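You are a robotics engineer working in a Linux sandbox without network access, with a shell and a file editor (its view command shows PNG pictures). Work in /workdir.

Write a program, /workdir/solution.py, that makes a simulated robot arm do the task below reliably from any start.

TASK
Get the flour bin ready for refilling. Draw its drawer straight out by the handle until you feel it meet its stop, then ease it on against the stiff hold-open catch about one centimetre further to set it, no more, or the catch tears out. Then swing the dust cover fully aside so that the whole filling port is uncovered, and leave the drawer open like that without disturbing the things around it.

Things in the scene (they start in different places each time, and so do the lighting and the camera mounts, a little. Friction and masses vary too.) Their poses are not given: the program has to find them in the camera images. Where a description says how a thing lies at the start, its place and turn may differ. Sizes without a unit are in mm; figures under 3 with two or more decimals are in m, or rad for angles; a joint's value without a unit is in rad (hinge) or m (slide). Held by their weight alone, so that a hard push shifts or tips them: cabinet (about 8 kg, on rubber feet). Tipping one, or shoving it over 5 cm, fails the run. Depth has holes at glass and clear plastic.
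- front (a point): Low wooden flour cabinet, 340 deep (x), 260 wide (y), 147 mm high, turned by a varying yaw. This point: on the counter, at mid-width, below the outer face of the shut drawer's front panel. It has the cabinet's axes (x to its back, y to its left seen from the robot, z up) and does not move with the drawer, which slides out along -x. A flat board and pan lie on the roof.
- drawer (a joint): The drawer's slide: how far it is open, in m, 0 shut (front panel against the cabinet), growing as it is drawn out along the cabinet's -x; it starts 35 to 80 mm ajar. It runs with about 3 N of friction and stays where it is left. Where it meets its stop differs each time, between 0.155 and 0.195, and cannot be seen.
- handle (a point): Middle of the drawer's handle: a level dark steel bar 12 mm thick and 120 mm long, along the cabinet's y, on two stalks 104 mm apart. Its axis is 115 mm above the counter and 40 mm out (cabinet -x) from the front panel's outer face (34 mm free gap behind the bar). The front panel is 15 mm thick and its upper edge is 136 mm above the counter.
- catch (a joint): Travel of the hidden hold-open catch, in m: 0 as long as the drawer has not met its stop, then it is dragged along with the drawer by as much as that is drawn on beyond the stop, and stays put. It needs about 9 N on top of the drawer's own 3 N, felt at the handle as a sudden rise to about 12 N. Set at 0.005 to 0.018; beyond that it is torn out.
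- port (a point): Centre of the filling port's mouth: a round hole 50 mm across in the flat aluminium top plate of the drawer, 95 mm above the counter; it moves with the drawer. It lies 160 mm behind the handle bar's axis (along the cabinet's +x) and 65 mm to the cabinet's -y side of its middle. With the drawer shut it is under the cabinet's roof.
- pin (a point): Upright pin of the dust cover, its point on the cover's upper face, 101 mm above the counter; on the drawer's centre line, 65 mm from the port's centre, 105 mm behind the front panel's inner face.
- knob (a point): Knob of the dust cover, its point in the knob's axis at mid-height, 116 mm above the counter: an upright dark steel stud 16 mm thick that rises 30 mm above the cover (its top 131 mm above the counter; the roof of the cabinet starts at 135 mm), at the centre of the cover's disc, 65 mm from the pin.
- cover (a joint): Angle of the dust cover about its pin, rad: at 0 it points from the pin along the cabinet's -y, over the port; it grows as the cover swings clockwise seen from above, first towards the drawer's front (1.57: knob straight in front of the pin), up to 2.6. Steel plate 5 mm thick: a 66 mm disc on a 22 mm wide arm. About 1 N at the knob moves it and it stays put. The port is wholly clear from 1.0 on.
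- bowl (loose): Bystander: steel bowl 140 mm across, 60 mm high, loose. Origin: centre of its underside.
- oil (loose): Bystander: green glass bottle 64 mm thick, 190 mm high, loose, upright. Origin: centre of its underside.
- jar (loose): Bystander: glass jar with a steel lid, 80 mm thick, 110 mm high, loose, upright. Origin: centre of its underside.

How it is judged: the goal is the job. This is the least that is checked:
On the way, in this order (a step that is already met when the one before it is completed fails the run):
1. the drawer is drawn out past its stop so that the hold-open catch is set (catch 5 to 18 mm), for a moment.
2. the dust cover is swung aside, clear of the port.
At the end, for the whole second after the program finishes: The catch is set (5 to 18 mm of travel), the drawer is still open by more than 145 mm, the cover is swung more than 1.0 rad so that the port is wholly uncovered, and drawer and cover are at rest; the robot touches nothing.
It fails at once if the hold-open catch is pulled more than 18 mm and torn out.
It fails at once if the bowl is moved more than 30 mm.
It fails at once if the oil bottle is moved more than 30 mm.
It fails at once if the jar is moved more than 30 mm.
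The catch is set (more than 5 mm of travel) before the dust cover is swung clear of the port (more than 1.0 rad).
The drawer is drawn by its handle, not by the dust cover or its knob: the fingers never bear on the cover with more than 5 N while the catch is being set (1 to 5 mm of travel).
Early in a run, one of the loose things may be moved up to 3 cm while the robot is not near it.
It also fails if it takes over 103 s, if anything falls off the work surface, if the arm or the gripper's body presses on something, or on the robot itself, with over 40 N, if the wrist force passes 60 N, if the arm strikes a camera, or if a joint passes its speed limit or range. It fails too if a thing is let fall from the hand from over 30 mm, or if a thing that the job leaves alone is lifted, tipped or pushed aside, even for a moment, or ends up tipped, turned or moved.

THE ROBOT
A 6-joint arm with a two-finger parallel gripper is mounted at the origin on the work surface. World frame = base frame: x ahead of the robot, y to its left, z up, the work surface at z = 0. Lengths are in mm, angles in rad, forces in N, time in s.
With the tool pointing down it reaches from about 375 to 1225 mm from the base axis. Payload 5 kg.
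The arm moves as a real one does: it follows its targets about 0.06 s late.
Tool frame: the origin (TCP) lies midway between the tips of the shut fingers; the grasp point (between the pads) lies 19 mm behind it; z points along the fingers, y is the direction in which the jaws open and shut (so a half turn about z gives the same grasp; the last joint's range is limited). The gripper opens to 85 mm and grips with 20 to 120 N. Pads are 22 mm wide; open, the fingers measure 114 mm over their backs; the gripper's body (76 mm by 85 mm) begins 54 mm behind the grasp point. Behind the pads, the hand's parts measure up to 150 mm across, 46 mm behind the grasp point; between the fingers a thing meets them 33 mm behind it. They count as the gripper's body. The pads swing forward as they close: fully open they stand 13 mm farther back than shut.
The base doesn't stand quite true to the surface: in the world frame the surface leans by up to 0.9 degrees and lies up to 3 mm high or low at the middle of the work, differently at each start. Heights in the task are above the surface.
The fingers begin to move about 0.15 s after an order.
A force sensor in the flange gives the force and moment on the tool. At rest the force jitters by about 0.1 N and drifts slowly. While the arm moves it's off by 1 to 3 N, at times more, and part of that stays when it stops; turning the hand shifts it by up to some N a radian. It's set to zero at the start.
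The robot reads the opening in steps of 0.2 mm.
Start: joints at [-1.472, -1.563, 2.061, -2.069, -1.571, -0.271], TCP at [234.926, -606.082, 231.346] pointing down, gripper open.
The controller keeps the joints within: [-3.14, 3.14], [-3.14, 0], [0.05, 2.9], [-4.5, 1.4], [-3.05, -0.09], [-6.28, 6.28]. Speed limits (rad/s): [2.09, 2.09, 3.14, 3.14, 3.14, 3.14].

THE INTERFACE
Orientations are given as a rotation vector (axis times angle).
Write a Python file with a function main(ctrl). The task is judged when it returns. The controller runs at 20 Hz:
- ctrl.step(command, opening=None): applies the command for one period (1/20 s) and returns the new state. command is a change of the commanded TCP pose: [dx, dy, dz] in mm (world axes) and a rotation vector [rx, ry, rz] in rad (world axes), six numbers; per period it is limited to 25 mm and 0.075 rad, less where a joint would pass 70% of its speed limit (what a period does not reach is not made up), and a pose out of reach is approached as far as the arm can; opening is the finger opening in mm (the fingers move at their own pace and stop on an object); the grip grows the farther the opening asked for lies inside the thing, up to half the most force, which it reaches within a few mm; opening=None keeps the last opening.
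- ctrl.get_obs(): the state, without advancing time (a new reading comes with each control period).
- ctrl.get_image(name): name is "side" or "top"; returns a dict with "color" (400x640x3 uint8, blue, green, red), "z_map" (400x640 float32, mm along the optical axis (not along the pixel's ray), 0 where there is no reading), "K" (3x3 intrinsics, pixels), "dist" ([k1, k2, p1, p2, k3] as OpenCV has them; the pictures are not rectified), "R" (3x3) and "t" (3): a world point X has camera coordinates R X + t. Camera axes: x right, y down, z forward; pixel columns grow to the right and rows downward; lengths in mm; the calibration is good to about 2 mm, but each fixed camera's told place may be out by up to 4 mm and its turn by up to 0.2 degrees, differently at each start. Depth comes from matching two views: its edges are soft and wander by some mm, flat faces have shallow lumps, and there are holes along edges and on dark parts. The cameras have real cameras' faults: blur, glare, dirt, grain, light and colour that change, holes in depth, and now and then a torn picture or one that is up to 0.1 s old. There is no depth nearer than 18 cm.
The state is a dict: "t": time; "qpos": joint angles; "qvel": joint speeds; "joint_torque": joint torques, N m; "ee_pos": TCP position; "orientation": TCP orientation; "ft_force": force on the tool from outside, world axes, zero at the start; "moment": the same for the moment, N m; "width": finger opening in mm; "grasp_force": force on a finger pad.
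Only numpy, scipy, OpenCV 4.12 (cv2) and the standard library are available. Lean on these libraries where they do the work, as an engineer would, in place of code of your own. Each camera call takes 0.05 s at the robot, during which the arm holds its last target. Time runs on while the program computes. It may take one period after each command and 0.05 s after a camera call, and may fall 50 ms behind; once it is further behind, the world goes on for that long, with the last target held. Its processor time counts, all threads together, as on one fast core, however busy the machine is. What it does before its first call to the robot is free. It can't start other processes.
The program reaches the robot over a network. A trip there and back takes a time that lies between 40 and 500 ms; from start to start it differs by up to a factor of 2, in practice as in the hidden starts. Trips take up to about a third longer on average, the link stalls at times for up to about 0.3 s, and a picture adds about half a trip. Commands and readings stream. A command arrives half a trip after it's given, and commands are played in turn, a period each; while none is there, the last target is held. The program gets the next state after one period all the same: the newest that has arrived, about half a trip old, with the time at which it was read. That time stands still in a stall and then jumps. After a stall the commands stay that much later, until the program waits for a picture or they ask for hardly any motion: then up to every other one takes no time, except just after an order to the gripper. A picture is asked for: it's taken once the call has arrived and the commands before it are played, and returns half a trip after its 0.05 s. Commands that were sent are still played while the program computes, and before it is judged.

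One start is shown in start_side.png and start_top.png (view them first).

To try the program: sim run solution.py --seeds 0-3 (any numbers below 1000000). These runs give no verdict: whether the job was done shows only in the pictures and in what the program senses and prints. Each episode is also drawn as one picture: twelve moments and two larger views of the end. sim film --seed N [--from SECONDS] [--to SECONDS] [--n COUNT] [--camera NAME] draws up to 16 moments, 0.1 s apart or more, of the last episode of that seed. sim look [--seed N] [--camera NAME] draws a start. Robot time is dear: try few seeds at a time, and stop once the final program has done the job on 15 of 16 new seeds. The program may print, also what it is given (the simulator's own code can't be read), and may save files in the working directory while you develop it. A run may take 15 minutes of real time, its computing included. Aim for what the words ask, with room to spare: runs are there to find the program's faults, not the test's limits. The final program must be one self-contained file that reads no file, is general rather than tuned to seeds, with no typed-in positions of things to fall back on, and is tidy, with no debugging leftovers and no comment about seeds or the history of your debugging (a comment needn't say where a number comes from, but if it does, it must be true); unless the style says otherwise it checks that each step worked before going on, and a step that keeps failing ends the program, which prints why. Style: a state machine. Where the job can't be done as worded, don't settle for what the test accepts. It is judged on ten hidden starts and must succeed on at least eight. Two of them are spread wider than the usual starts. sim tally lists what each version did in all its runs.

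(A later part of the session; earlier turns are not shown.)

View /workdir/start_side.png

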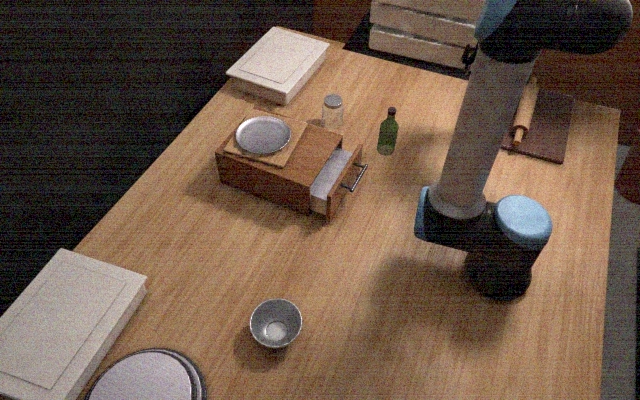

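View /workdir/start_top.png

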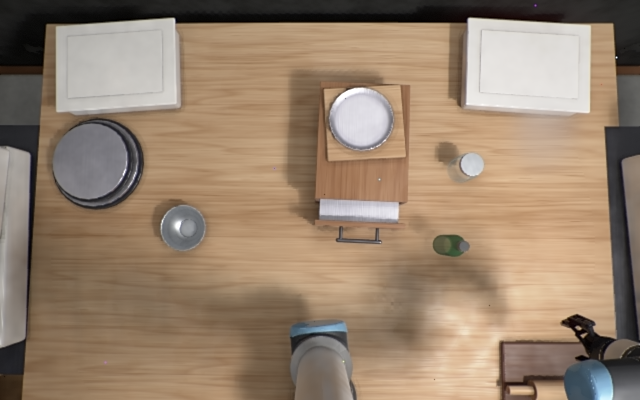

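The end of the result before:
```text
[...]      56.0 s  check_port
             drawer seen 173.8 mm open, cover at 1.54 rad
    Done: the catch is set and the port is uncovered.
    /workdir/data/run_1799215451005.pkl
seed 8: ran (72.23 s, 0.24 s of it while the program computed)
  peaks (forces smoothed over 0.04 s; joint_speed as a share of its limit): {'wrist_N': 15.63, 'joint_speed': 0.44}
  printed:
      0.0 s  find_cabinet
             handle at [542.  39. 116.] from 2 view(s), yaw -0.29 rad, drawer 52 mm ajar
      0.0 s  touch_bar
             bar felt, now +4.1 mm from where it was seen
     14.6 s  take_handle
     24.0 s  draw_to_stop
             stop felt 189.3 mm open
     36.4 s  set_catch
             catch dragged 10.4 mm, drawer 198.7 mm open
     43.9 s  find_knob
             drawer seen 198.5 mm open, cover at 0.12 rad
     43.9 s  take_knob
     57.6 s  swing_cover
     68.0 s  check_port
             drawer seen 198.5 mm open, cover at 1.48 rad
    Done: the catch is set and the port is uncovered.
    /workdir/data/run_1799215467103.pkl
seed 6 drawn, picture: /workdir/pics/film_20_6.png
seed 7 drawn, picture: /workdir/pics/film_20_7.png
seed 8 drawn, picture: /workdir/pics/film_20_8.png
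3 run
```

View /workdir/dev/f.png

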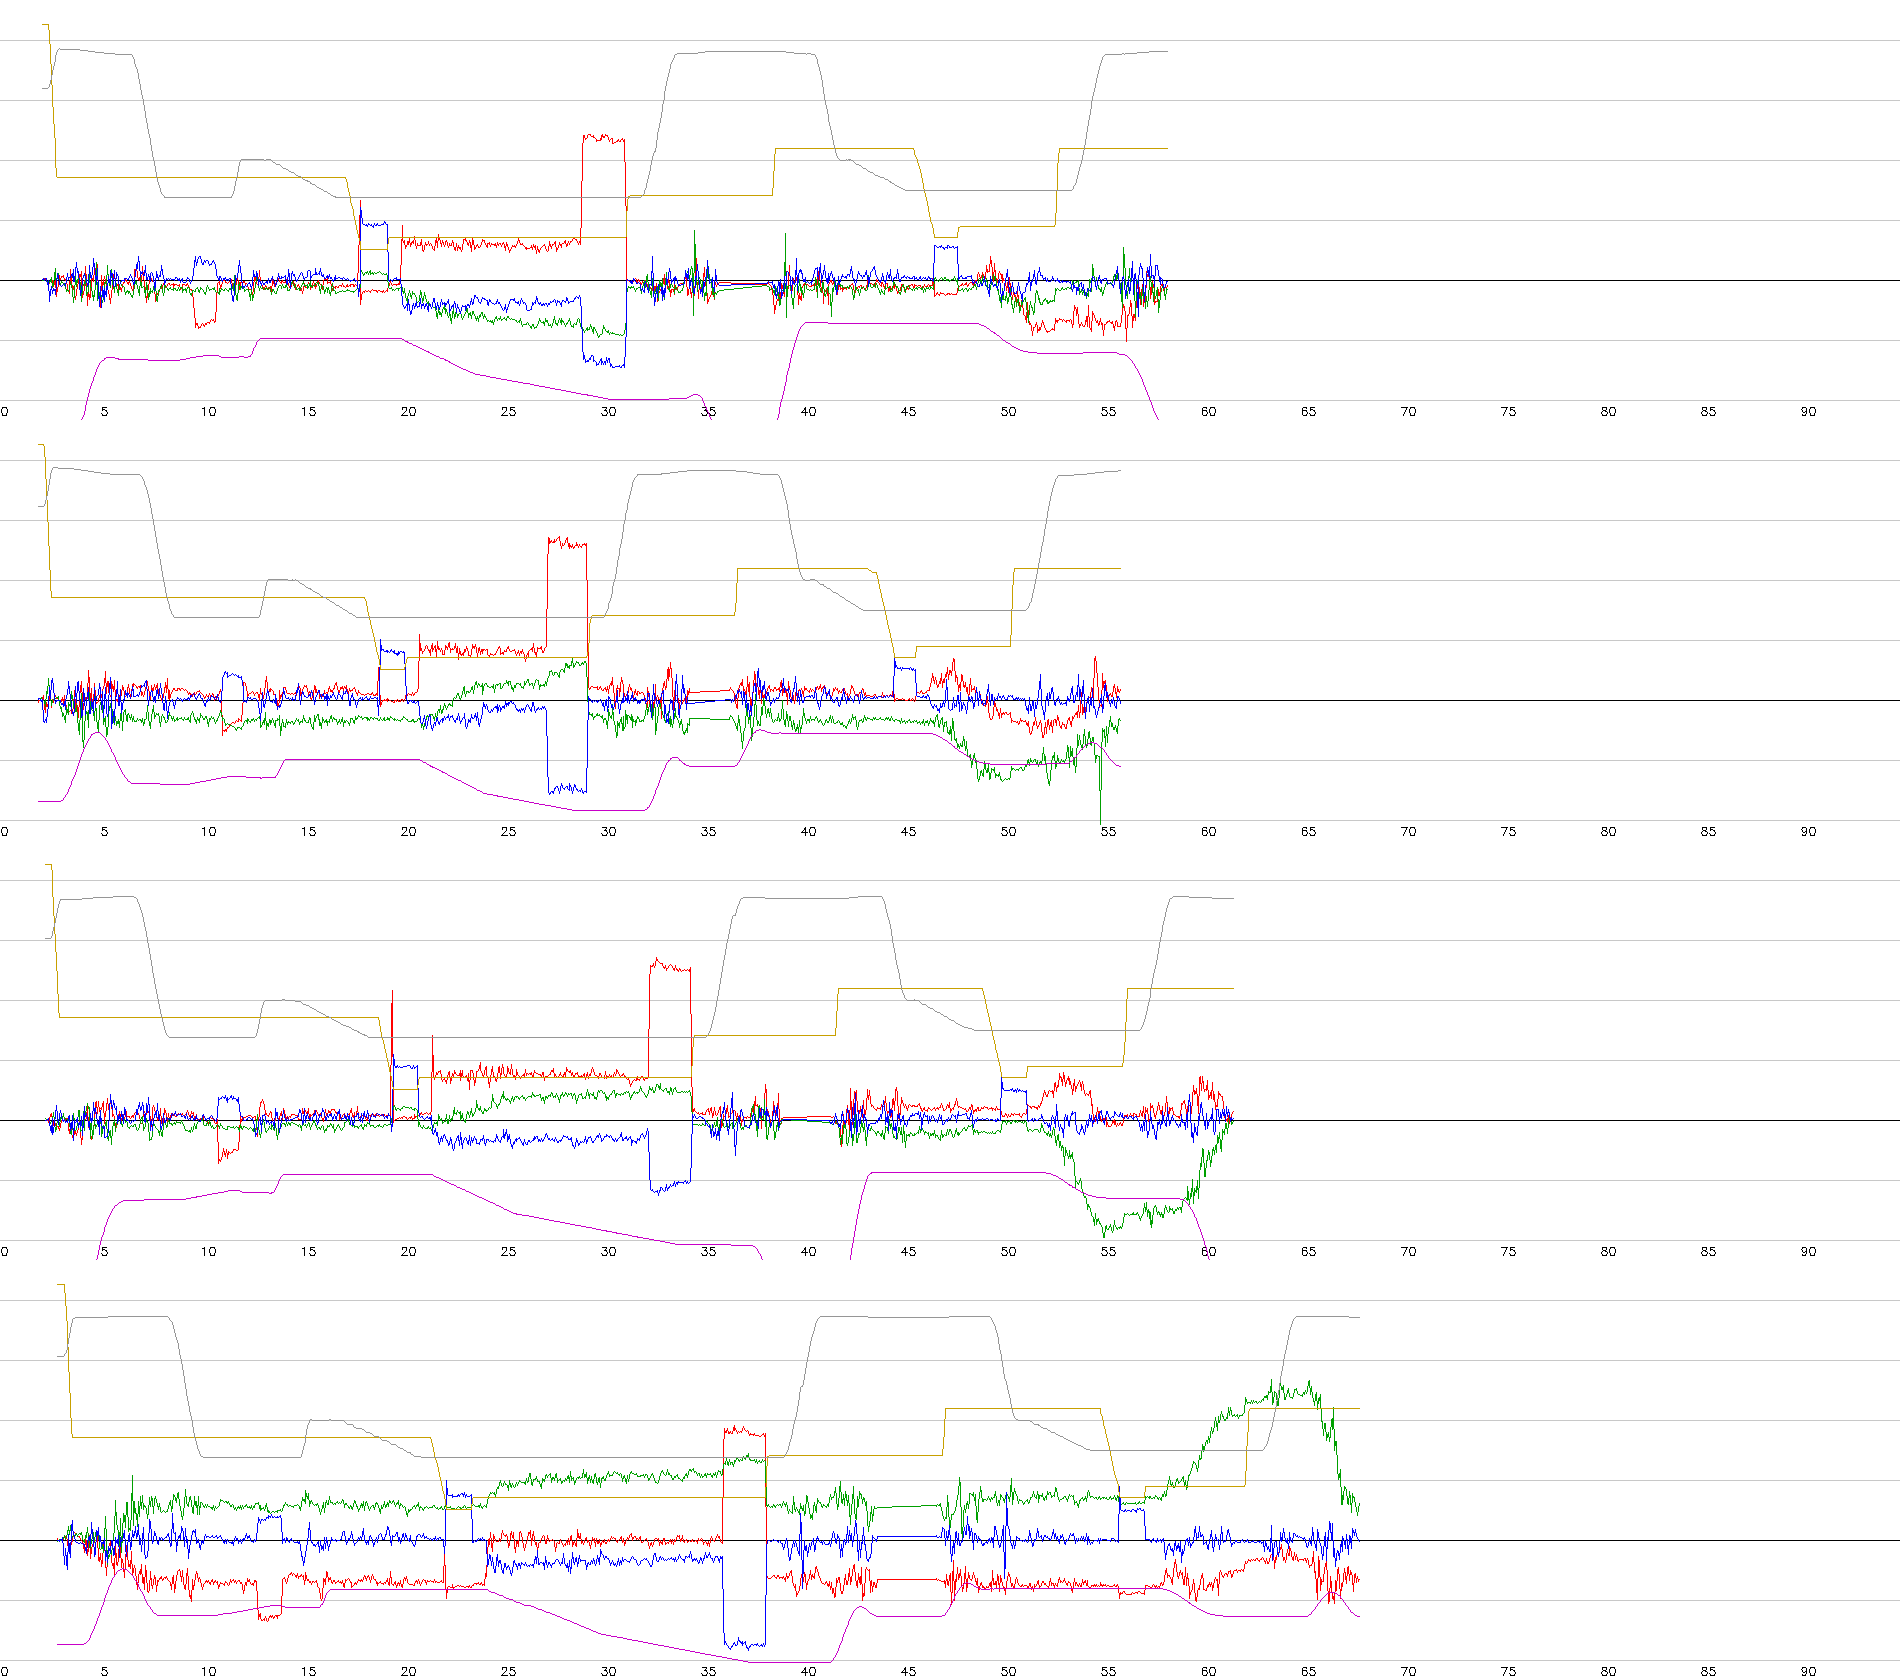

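```bash
cd /workdir; cat solution.py; awk 'length>104' solution.py
```

```text
"""Open the flour bin's drawer, set its hold-open catch and swing the dust cover aside.

A state machine: each state does one step, checks it and names the next state.
Lengths are in mm, angles in rad, forces in N, times in s.
"""
from collections import Counter
from dataclasses import dataclass

import cv2
import numpy as np
from scipy.ndimage import distance_transform_edt
from scipy.optimize import least_squares
from scipy.spatial.transform import Rotation

# The cabinet, in its own axes.
ROOF_SIZE = np.array([340.0, 260.0])
ROOF_HEIGHT = 147.0
HANDLE_HEIGHT = 115.0
BAR_THICKNESS = 12.0
BAR_LENGTH = 120.0
STALK_SPACING = 104.0
BAR_TO_PANEL = 40.0
PANEL_THICKNESS = 15.0
BAR_TO_PIN = 160.0
COVER_HEIGHT = 101.0
COVER_ARM = 65.0
COVER_RANGE = 2.6
KNOB_THICKNESS = 16.0
KNOB_LENGTH = 30.0
STOP_RANGE = (155.0, 195.0)

# Motion.
PERIOD = 0.05
TRAVEL_HEIGHT = 280.0     # fingertips well above the bottle, the tallest thing around
HOVER_HEIGHT = 150.0      # fingertips above the drawer's panel and the knob
TRAVEL_SPEED = 300.0
TURN_SPEED = 0.9
PARK_RADIUS = 520.0
PARK_SWING = 0.8          # the arm turns this far to the right to clear both cameras' views
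CAMERA_DOUBT = 15.0       # allowance for the cameras' error in a position
FINGER_THICKNESS = 11.7   # at the pads, measured by touch
PLAY = 2.0                # finger opening beyond a held thing, so that it can slide along the pads

# The drawer.
HANDLE_OPENING = 34.0     # leaves the rear finger as much room to the panel as to the bar
HANDLE_TIP_HEIGHT = HANDLE_HEIGHT - 12.0
TOUCH_FORCE = 1.5         # half of the drawer's friction
DRAW_SPEED = 25.0
FEEL_SPEED = 8.0
MAX_LEAD = 7.0            # commands stay this near the newest reading, which bounds the overshoot
STOP_RISE = 4.5           # half of the catch's extra force
STOP_PROOF = 1.5          # travel over which the rise must last
CATCH_TRAVEL = 11.0       # of the hand's target; a little of it goes into bending the arm
CATCH_RANGE = (7.0, 15.0)
MAX_PULL = 30.0

# The cover.
KNOB_OPENING = 44.0
KNOB_TIP_HEIGHT = COVER_HEIGHT + 11.0
COVER_GOAL = 1.57
COVER_CLEAR = 1.25
MAX_SWING_FORCE = 30.0    # includes the sensor's shift as the hand turns

MAX_TRIES = 3
UP = np.array([0.0, 0.0, 1.0])


class StepFailed(Exception):
    """A step did not work. `retry` is the state to go on from, None if there is none."""

    def __init__(self, why, retry=None):
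        super().__init__(why)
        self.retry = retry


def report(text):
    print(f"         {text}")


def heading(yaw):
    return np.array([np.cos(yaw), np.sin(yaw), 0.0])


# ---------------------------------------------------------------- seeing

class View:
    """Several pictures from one camera, merged to get rid of grain, holes and torn frames."""

    def __init__(self, frames):
        self.K, self.dist, self.R, self.t = (
            np.asarray(frames[0][key], float) for key in ("K", "dist", "R", "t"))
        self.origin = -self.R.T @ self.t
        self.color = np.median([f["color"] for f in frames], axis=0).astype(np.float32)
        depths = np.ma.masked_equal([f["z_map"] for f in frames], 0)
        self.depth = np.ma.median(depths, axis=0).filled(np.nan)

    def rays(self, pixels):
        """World directions through pixels, of unit length along the optical axis."""
        xy = cv2.undistortPoints(pixels.reshape(-1, 1, 2).astype(float), self.K, self.dist)
        return (cv2.convertPointsToHomogeneous(xy)[:, 0] @ self.R).reshape(*pixels.shape[:-1], 3)

    def cloud(self):
        pixels = np.dstack(np.indices(self.depth.shape)[::-1])
        return self.origin + self.rays(pixels) * self.depth[..., None]

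    def sample(self, points):
        """The colours at a 2D grid of world points."""
        pixels = cv2.projectPoints(points.reshape(-1, 3), cv2.Rodrigues(self.R)[0], self.t,
                                   self.K, self.dist)[0]
        pixels = pixels.reshape(*points.shape[:2], 2).astype(np.float32)
        return cv2.remap(self.color, pixels, None, cv2.INTER_LINEAR)


@dataclass
class Cabinet:
    """The cabinet's frame: origin on the counter below the middle of the roof's front edge."""
    origin: np.ndarray
    axes: np.ndarray

    def world(self, local):
        return self.origin + np.asarray(local) @ self.axes.T

    def local(self, world):
        return (world - self.origin) @ self.axes

    def grid(self, xs, ys, height):
        x, y = np.meshgrid(xs, ys, indexing="ij")
        return self.world(np.dstack([x, y, np.full_like(x, height)]))


def drawer_opening(bar_x):
    """How far the drawer is open when its bar is at `bar_x` in the cabinet's frame."""
    return -bar_x - BAR_TO_PANEL - PANEL_THICKNESS


def bar_position(opening):
    return -opening - BAR_TO_PANEL - PANEL_THICKNESS


def knob_position(handle, angle):
    """The knob's axis, level with the handle, for one cover angle or an array of them."""
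    angle = np.asarray(angle, float)
    return handle + np.stack([BAR_TO_PIN - COVER_ARM * np.sin(angle),
                              -COVER_ARM * np.cos(angle), np.zeros_like(angle)], axis=-1)


def fit_counter(cloud):
    """The counter's normal and a point on it, in the middle of the arm's workspace."""
    points = cloud[::3, ::3].reshape(-1, 3)
    x, y, z = points.T
    points = points[(abs(z) < 35) & (x > 250) & (x < 1050) & (abs(y) < 600)]
    if len(points) < 500:
        raise StepFailed("the counter is not seen", "find_cabinet")
    middle = np.append(points[:, :2].mean(axis=0), 0.0)
    terms = np.c_[points[:, :2] - middle[:2], np.ones(len(points))]
    a, b, c = least_squares(lambda p: terms @ p - points[:, 2], np.zeros(3),
                            loss="cauchy", f_scale=3.0).x
    normal = np.array([-a, -b, 1.0])
    return normal / np.linalg.norm(normal), middle + c * UP


def find_roof(top, heights, normal, on_counter):
    """Outline and bounding box, on the counter, of the raised patch that has the roof's size."""
    nearest = distance_transform_edt(np.isnan(heights), return_distances=False, return_indices=True)
    heights = heights[tuple(nearest)]
    mask = ((heights > ROOF_HEIGHT - 24) & (heights < ROOF_HEIGHT + 55)).astype(np.uint8)
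    mask = cv2.morphologyEx(mask, cv2.MORPH_OPEN, np.ones((9, 9)))
    for outline in cv2.findContours(mask, cv2.RETR_EXTERNAL, cv2.CHAIN_APPROX_NONE)[0]:
        rays = top.rays(outline[:, 0])
        reach = (ROOF_HEIGHT - (top.origin - on_counter) @ normal) / (rays @ normal)
        edge = top.origin + rays * reach[:, None] - ROOF_HEIGHT * normal
        box = cv2.minAreaRect(edge[:, :2].astype(np.float32))
        if np.all(abs(np.sort(box[1])[::-1] - ROOF_SIZE) < 55):
            return edge, box
    raise StepFailed("nothing of the cabinet's size is seen", "find_cabinet")


def locate_cabinet(top):
    """Fit the roof's rectangle to the top camera's depth."""
    cloud = top.cloud()
    normal, on_counter = fit_counter(cloud)
    heights = (cloud - on_counter) @ normal
    # Depth can be further off than the counter is, so only the counter's lean is kept.
    on_counter[2] = 0.0
    edge, (centre, size, degrees) = find_roof(top, heights, normal, on_counter)

    def frame(x, y, yaw):
        left = np.cross(normal, heading(yaw))
        left /= np.linalg.norm(left)
        z = (on_counter[:2] - (x, y)) @ normal[:2] / normal[2]
        return Cabinet(np.array([x, y, z]), np.c_[np.cross(left, normal), left, normal])

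    def misfit(p):
        return (abs(frame(*p[:3]).local(edge)[:, :2]) - ROOF_SIZE / 2).max(axis=1) - p[3]

    yaw = np.radians((degrees + (0 if size[0] > size[1] else 90) + 90) % 180 - 90)
    fit = least_squares(misfit, [*centre, yaw, 0.0], loss="cauchy", f_scale=2.0,
                        x_scale=[1, 1, 0.01, 1])
    if np.median(abs(fit.fun)) > 4:
        raise StepFailed("the cabinet's outline is no rectangle", "find_cabinet")
    cabinet = frame(*fit.x[:3])
    cabinet.origin = cabinet.world([-ROOF_SIZE[0] / 2, 0.0, 0.0])
    return cabinet


def match_handle(view, cabinet, openings):
    """Where a view sees the handle, at its nominal height, and how good the match is."""
    x, y = np.meshgrid(np.arange(-18.0, 33), np.arange(-75.0, 76), indexing="ij")
    bar = (abs(x) < BAR_THICKNESS / 2) & (abs(y) <= BAR_LENGTH / 2 + 3)
    stalks = (x > 0) & (abs(abs(y) - STALK_SPACING / 2) < BAR_THICKNESS / 2 - 1)
    template = cv2.GaussianBlur((bar | stalks).astype(np.float32), None, 2.0)

    far, near = bar_position(max(openings)), bar_position(min(openings))
    xs, ys = np.arange(far + x.min(), near + x.max()), np.arange(-100.0, 101)
    light = view.sample(cabinet.grid(xs, ys, HANDLE_HEIGHT))[..., 2] + 5
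    darkness = 1 - light / cv2.morphologyEx(light, cv2.MORPH_CLOSE, np.ones((25, 25)))
    scores = cv2.matchTemplate(darkness, template, cv2.TM_CCOEFF_NORMED)
    _, score, _, (col, row) = cv2.minMaxLoc(scores)
    return np.array([xs[row] - x.min(), ys[col] - y.min(), HANDLE_HEIGHT]), score


def sight_handle(views, cabinet, openings):
    """(view, point) for the views that see the handle and agree with the best of them."""
    matches = [(view, *match_handle(view, cabinet, openings)) for view in views]
    best = max(matches, key=lambda match: match[2])[1]
    return [(view, point) for view, point, score in matches
            if score > 0.55 and np.linalg.norm(point - best) < 20]


def triangulate(sightings, cabinet):
    """The handle in the cabinet's frame that best fits the cameras' rays and its known height."""
    rows, values = [UP[None]], [[HANDLE_HEIGHT]]
    for view, point in sightings:
        ray = point - cabinet.local(view.origin)
        across = np.eye(3) - np.outer(ray, ray) / (ray @ ray)
        rows.append(across)
        values.append(across @ point)
    return np.linalg.lstsq(np.vstack(rows), np.concatenate(values), rcond=None)[0]


def measure_cover(sightings, cabinet):
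    """The cover's angle: where on its circle the knob is darker than all around it, or None.

    Each view is anchored on its own sighting of the handle, which cancels its mounting error.
    """
    angles = np.arange(-0.15, COVER_RANGE, 0.01)
    ring = np.array([heading(a) for a in np.linspace(0, 2 * np.pi, 16, endpoint=False)])
    contrasts = []
    for view, handle in sightings:
        for rise in np.linspace(0.2, 0.9, 4) * KNOB_LENGTH:
            knobs = knob_position(handle, angles)[:, None] + (COVER_HEIGHT + rise - HANDLE_HEIGHT) * UP
            inner, outer = (view.sample(cabinet.world(knobs + radius * ring)).mean(axis=2) + 5
                            for radius in (0.25 * KNOB_THICKNESS, 1.1 * KNOB_THICKNESS))
            contrasts.append((np.percentile(outer, 30, axis=1) - inner.mean(axis=1)) / np.median(outer))
    contrast = np.mean(np.clip(contrasts, 0, None), axis=0)
    return angles[contrast.argmax()] if contrast.max() > 0.12 else None


# ---------------------------------------------------------------- moving

class Arm:
    """Keeps the commanded pose: the tool points down, `yaw` is the line on which the jaws close."""

    def __init__(self, ctrl):
        self.ctrl = ctrl
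        self.obs = ctrl.get_obs()
        self.target = self.position.copy()
        jaws = Rotation.from_rotvec(self.obs["orientation"]).apply([0.0, 1.0, 0.0])
        self.yaw = np.arctan(jaws[1] / jaws[0])

    @property
    def position(self):
        return np.asarray(self.obs["ee_pos"], float)

    @property
    def force(self):
        return np.asarray(self.obs["ft_force"], float)

    def step(self, target=None, yaw=None, opening=None):
        target = self.target if target is None else target
        yaw = self.yaw if yaw is None else yaw
        self.obs = self.ctrl.step([*(target - self.target), 0.0, 0.0, yaw - self.yaw], opening)
        self.target, self.yaw = np.array(target), yaw

    def wait(self, seconds):
        """Hold still until the readings are `seconds` newer; returns the mean force meanwhile."""
        end, forces = self.obs["t"] + seconds, []
        while self.obs["t"] < end:
            self.step()
            forces.append(self.force)
        return np.mean(forces, axis=0)

    def settle(self):
        """Wait until the readings show the arm at rest on its target."""
        for _ in range(60):
            self.step()
            if (np.linalg.norm(self.position - self.target) < 1.0
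                    and np.abs(self.obs["qvel"]).max() < 0.01):
                return
        raise StepFailed(f"the arm stays at {self.position.round()}, short of {self.target.round()}")

    def follow(self, path, seconds, max_force=None):
        """Follow path(0..1) -> (position, yaw) smoothly. False if a force stopped the move."""
        steps = max(int(np.ceil(1.5 * seconds / PERIOD)), 4)
        rest = self.force
        for u in np.linspace(0, 1, steps + 1)[1:]:
            self.step(*path(u * u * (3 - 2 * u)))
            if max_force and np.linalg.norm(self.force - rest) > max_force:
                return False
        self.settle()
        return True

    def move(self, goal, speed):
        start, yaw = self.target, self.yaw
        self.follow(lambda s: (start + s * (goal - start), yaw), np.linalg.norm(goal - start) / speed)

    def lift(self, height):
        self.move(np.append(self.target[:2], height), 150.0)

    def travel(self, goal, yaw):
        """Rise, then go round the base, above everything on the counter, to a pose over `goal`."""
        if self.target[2] < TRAVEL_HEIGHT - 1:
            self.lift(TRAVEL_HEIGHT)
        start = np.array([np.hypot(*self.target[:2]), np.arctan2(*self.target[1::-1]), self.yaw])
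        change = np.array([np.hypot(*goal[:2]), np.arctan2(*goal[1::-1]), yaw]) - start

        def path(s):
            radius, bearing, turn = start + s * change
            return radius * heading(bearing) + TRAVEL_HEIGHT * UP, turn

        length = np.hypot(change[0], (start[0] + change[0] / 2) * change[1])
        self.follow(path, max(length / TRAVEL_SPEED, abs(change[2]) / TURN_SPEED))

    def creep(self, goal, speed, lead):
        """One period towards `goal`, at most `lead` ahead of the newest reading, however late it is."""
        way = goal - self.target
        length = np.linalg.norm(way)
        direction = way / max(length, 1e-9)
        room = lead - (self.target - self.position) @ direction
        self.step(self.target + direction * np.clip(min(room, length), 0.0, speed * PERIOD))

    def lower(self, goal):
        """Go straight down to `goal`. If the fingers land on something, back off and return False."""
        start = self.target
        rest = self.wait(0.2)
        end = self.obs["t"] + 12.0
        while np.linalg.norm(self.position - goal) > 1.0:
            self.creep(goal, 25.0, 5.0)
            if np.linalg.norm(self.force - rest) > 10.0 or self.obs["t"] > end:
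                self.step(self.position + 2.0 * UP)
                self.move(start, 60.0)
                return False
        self.step(goal)
        return True

    def fingers(self, opening):
        """Order an opening and return the width at which the fingers come to rest."""
        self.step(opening=opening)
        start = since = self.obs["t"]
        width = self.obs["width"]
        while self.obs["t"] < start + 4.0:
            self.step()
            if abs(self.obs["width"] - width) > 0.3:
                since, width = self.obs["t"], self.obs["width"]
            there = abs(width - opening) < 1.0 or self.obs["t"] > start + 1.2
            if there and self.obs["t"] > since + 0.25:
                break
        return self.obs["width"]

    def enclose(self, thickness):
        """Close on a thing to centre it and check that it is there, then ease off to leave play."""
        for opening in np.arange(self.obs["width"], thickness, -1.5):
            self.step(opening=opening)
        width = self.fingers(thickness - 3.0)
        found = self.obs["grasp_force"] > 10.0 and abs(width - thickness) < 4.0
        self.fingers(thickness + PLAY)
        return found

    def look(self):
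        """The top and the side view."""
        return [View([self.ctrl.get_image(name) for _ in range(3)]) for name in ("top", "side")]


# ---------------------------------------------------------------- the job

class Job:
    """The states. Each returns the name of the next one, or raises StepFailed."""

    def __init__(self, ctrl):
        self.arm = Arm(ctrl)
        self.cabinet = None
        self.handle = None       # in the cabinet's frame
        self.record = []         # (hand's x in the cabinet's frame, pull) while drawing
        self.catch_pull = None   # a pull above this means that the catch is being dragged
        self.stop = None         # the hand's x where the stop was felt
        self.cover_angle = None

    def run(self):
        state, failures = "find_cabinet", Counter()
        while state != "done":
            print(f"{self.arm.obs['t']:5.1f} s  {state}")
            try:
                state = getattr(self, state)()
            except StepFailed as failure:
                failures[state] += 1
                if failure.retry is None or failures[state] >= MAX_TRIES:
                    print(f"Giving up in {state}: {failure}.")
                    return
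                report(f"{failure}; trying again")
                state = failure.retry
        print("Done: the catch is set and the port is uncovered.")

    # Helpers.

    def at(self, local, height):
        return self.cabinet.world([local[0], local[1], height])

    def jaw_yaw(self):
        """The yaw at which the jaws close along the drawer's slide."""
        return np.arctan2(*self.cabinet.axes[1::-1, 0])

    def park(self, opening):
        """Let go and move out of the cameras' way."""
        self.arm.fingers(opening)
        bearing = np.arctan2(*self.cabinet.origin[1::-1]) - PARK_SWING
        self.arm.travel(PARK_RADIUS * heading(bearing), self.jaw_yaw())

    def draw(self, bar_x, speed):
        """One period of drawing towards `bar_x`; returns the positions and pulls so far."""
        arm = self.arm
        arm.creep(self.at([bar_x, self.handle[1]], HANDLE_TIP_HEIGHT), speed, MAX_LEAD)
        self.record.append((self.cabinet.local(arm.position)[0], arm.force @ self.cabinet.axes[:, 0]))
        xs, pulls = np.array(self.record).T
        if pulls[-1] > MAX_PULL:
            arm.step(arm.position)
            self.park(HANDLE_OPENING)
            raise StepFailed(f"the drawer jams, {drawer_opening(xs[-1]):.0f} mm open")
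        return xs, pulls

    def inspect(self, state):
        """Check that the drawer is where the hand left it, and measure the cover's angle."""
        opening = drawer_opening(self.handle[0])
        sightings = sight_handle(self.arm.look(), self.cabinet, (opening - 30, opening + 30))
        if not sightings:
            raise StepFailed("the handle is not seen where it was left", state)
        seen = drawer_opening(triangulate(sightings, self.cabinet)[0])
        if abs(seen - opening) > CAMERA_DOUBT:
            raise StepFailed(f"the drawer is {seen:.0f} mm open, not {opening:.0f} mm", state)
        self.cover_angle = measure_cover(sightings, self.cabinet)
        if self.cover_angle is None:
            raise StepFailed("the cover's knob is not seen", state)
        report(f"drawer seen {seen:.1f} mm open, cover at {self.cover_angle:.2f} rad")

    # States.

    def find_cabinet(self):
        views = self.arm.look()
        self.cabinet = locate_cabinet(views[0])
        sightings = sight_handle(views, self.cabinet, (10.0, 110.0))
        if not sightings:
            raise StepFailed("the handle is not seen", "find_cabinet")
        self.handle = triangulate(sightings, self.cabinet)
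        report(f"handle at {self.cabinet.world(self.handle).round()} from {len(sightings)} view(s), "
               f"yaw {self.jaw_yaw():.2f} rad, drawer {drawer_opening(self.handle[0]):.0f} mm ajar")
        return "touch_bar"

    def touch_bar(self):
        """Feel for the bar with the back of a finger: the gap behind it is too narrow to trust sight."""
        arm, inward = self.arm, self.cabinet.axes[:, 0]
        standoff = (HANDLE_OPENING + BAR_THICKNESS) / 2 + FINGER_THICKNESS
        start, end = (self.at([self.handle[0] - standoff + dx, self.handle[1]], HANDLE_TIP_HEIGHT)
                      for dx in (-CAMERA_DOUBT, CAMERA_DOUBT))
        arm.step(opening=HANDLE_OPENING)
        arm.travel(start, self.jaw_yaw())
        arm.move(start, 150.0)

        rest, pushes = arm.wait(0.3), []
        for _ in range(int(10.0 / PERIOD)):
            arm.creep(end, FEEL_SPEED, 4.0)
            pushes.append((rest - arm.force) @ inward)
            felt = len(pushes) >= 5 and min(pushes[-5:]) > TOUCH_FORCE
            if felt or np.linalg.norm(arm.position - end) < 1.0:
                break
        arm.settle()
        touching, bar_x = arm.wait(0.2), self.cabinet.local(arm.target)[0] + standoff
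        arm.move(arm.target - 4.0 * inward, 25.0)
        if (arm.wait(0.2) - touching) @ inward < 0.7 * TOUCH_FORCE:
            raise StepFailed("the bar is not felt", "touch_bar")
        report(f"bar felt, now {bar_x - self.handle[0]:+.1f} mm from where it was seen")
        self.handle[0] = bar_x
        return "take_handle"

    def take_handle(self):
        arm = self.arm
        arm.lift(self.at(self.handle, HOVER_HEIGHT)[2])
        arm.move(self.at(self.handle, HOVER_HEIGHT), 100.0)
        if not (arm.lower(self.at(self.handle, HANDLE_TIP_HEIGHT)) and arm.enclose(BAR_THICKNESS)):
            self.park(HANDLE_OPENING)
            raise StepFailed("the bar is not between the fingers", "find_cabinet")
        return "draw_to_stop"

    def draw_to_stop(self):
        """Draw until the pull rises, and stays, above what it was over the last centimetres."""
        first = bar_position(STOP_RANGE[0] - CAMERA_DOUBT)
        last = bar_position(STOP_RANGE[1] + CAMERA_DOUBT + STOP_PROOF)
        end = self.arm.obs["t"] + 35.0
        while self.arm.obs["t"] < end:
            near = self.cabinet.local(self.arm.target)[0] < first
            xs, pulls = self.draw(last, FEEL_SPEED if near else DRAW_SPEED)
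            behind = xs - xs[-1]
            earlier = pulls[(behind > 6) & (behind < 30)]
            if near and len(earlier):
                self.catch_pull = np.median(earlier) + STOP_RISE
                free = np.flatnonzero(pulls < self.catch_pull)[-1]
                if free + 1 < len(xs) and behind[free + 1] > STOP_PROOF:
                    self.stop = (xs[free] + xs[free + 1]) / 2
                    report(f"stop felt {drawer_opening(self.stop):.1f} mm open")
                    return "set_catch"
            if xs[-1] < last + 1:
                break
        self.park(HANDLE_OPENING)
        raise StepFailed("no stop was felt within the drawer's travel")

    def set_catch(self):
        """Ease on by the catch's travel and check that it was dragged all the way."""
        goal = self.stop - CATCH_TRAVEL
        for _ in range(int(5.0 / PERIOD)):
            xs, pulls = self.draw(goal, FEEL_SPEED)
            if xs[-1] < goal + 1.5 and len(xs) > 8 and np.ptp(xs[-8:]) < 0.1:
                break
        loaded = (pulls[1:] > self.catch_pull) & (xs[1:] < self.stop)
        dragged = -np.diff(np.minimum(xs, self.stop))[loaded].sum()
        if dragged < CATCH_RANGE[0] and np.median(pulls[-8:]) < self.catch_pull:
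            raise StepFailed("the rise in force did not last, so it was not the stop", "draw_to_stop")
        self.handle[0] = xs[-1] + PLAY / 2
        report(f"catch dragged {dragged:.1f} mm, drawer {drawer_opening(self.handle[0]):.1f} mm open")
        self.park(HANDLE_OPENING - 6)
        if not CATCH_RANGE[0] <= dragged <= CATCH_RANGE[1]:
            raise StepFailed(f"the catch was dragged {dragged:.1f} mm")
        return "find_knob"

    def find_knob(self):
        self.inspect("find_knob")
        return "take_knob"

    def take_knob(self):
        arm, knob = self.arm, knob_position(self.handle, self.cover_angle)
        arm.step(opening=KNOB_OPENING)
        arm.travel(self.at(knob, HOVER_HEIGHT), self.jaw_yaw() - self.cover_angle)
        arm.move(self.at(knob, HOVER_HEIGHT), 150.0)
        if not (arm.lower(self.at(knob, KNOB_TIP_HEIGHT)) and arm.enclose(KNOB_THICKNESS)):
            self.park(KNOB_OPENING)
            raise StepFailed("the knob is not between the fingers", "find_knob")
        return "swing_cover"

    def swing_cover(self):
        """Lead the knob round the pin, the jaws turning with it so that it is free radially."""
        def path(s):
            angle = self.cover_angle + s * (COVER_GOAL - self.cover_angle)
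            return self.at(knob_position(self.handle, angle), KNOB_TIP_HEIGHT), self.jaw_yaw() - angle

        swung = self.arm.follow(path, 2.5, MAX_SWING_FORCE)
        self.park(KNOB_OPENING)
        if not swung:
            raise StepFailed("the cover resists", "find_knob")
        return "check_port"

    def check_port(self):
        self.inspect("check_port")
        if self.cover_angle < COVER_CLEAR:
            raise StepFailed("the cover is not well clear of the port", "take_knob")
        return "done"


def main(ctrl):
    Job(ctrl).run()
        """Feel for the bar with the back of a finger: the gap behind it is too narrow to trust sight."""
```

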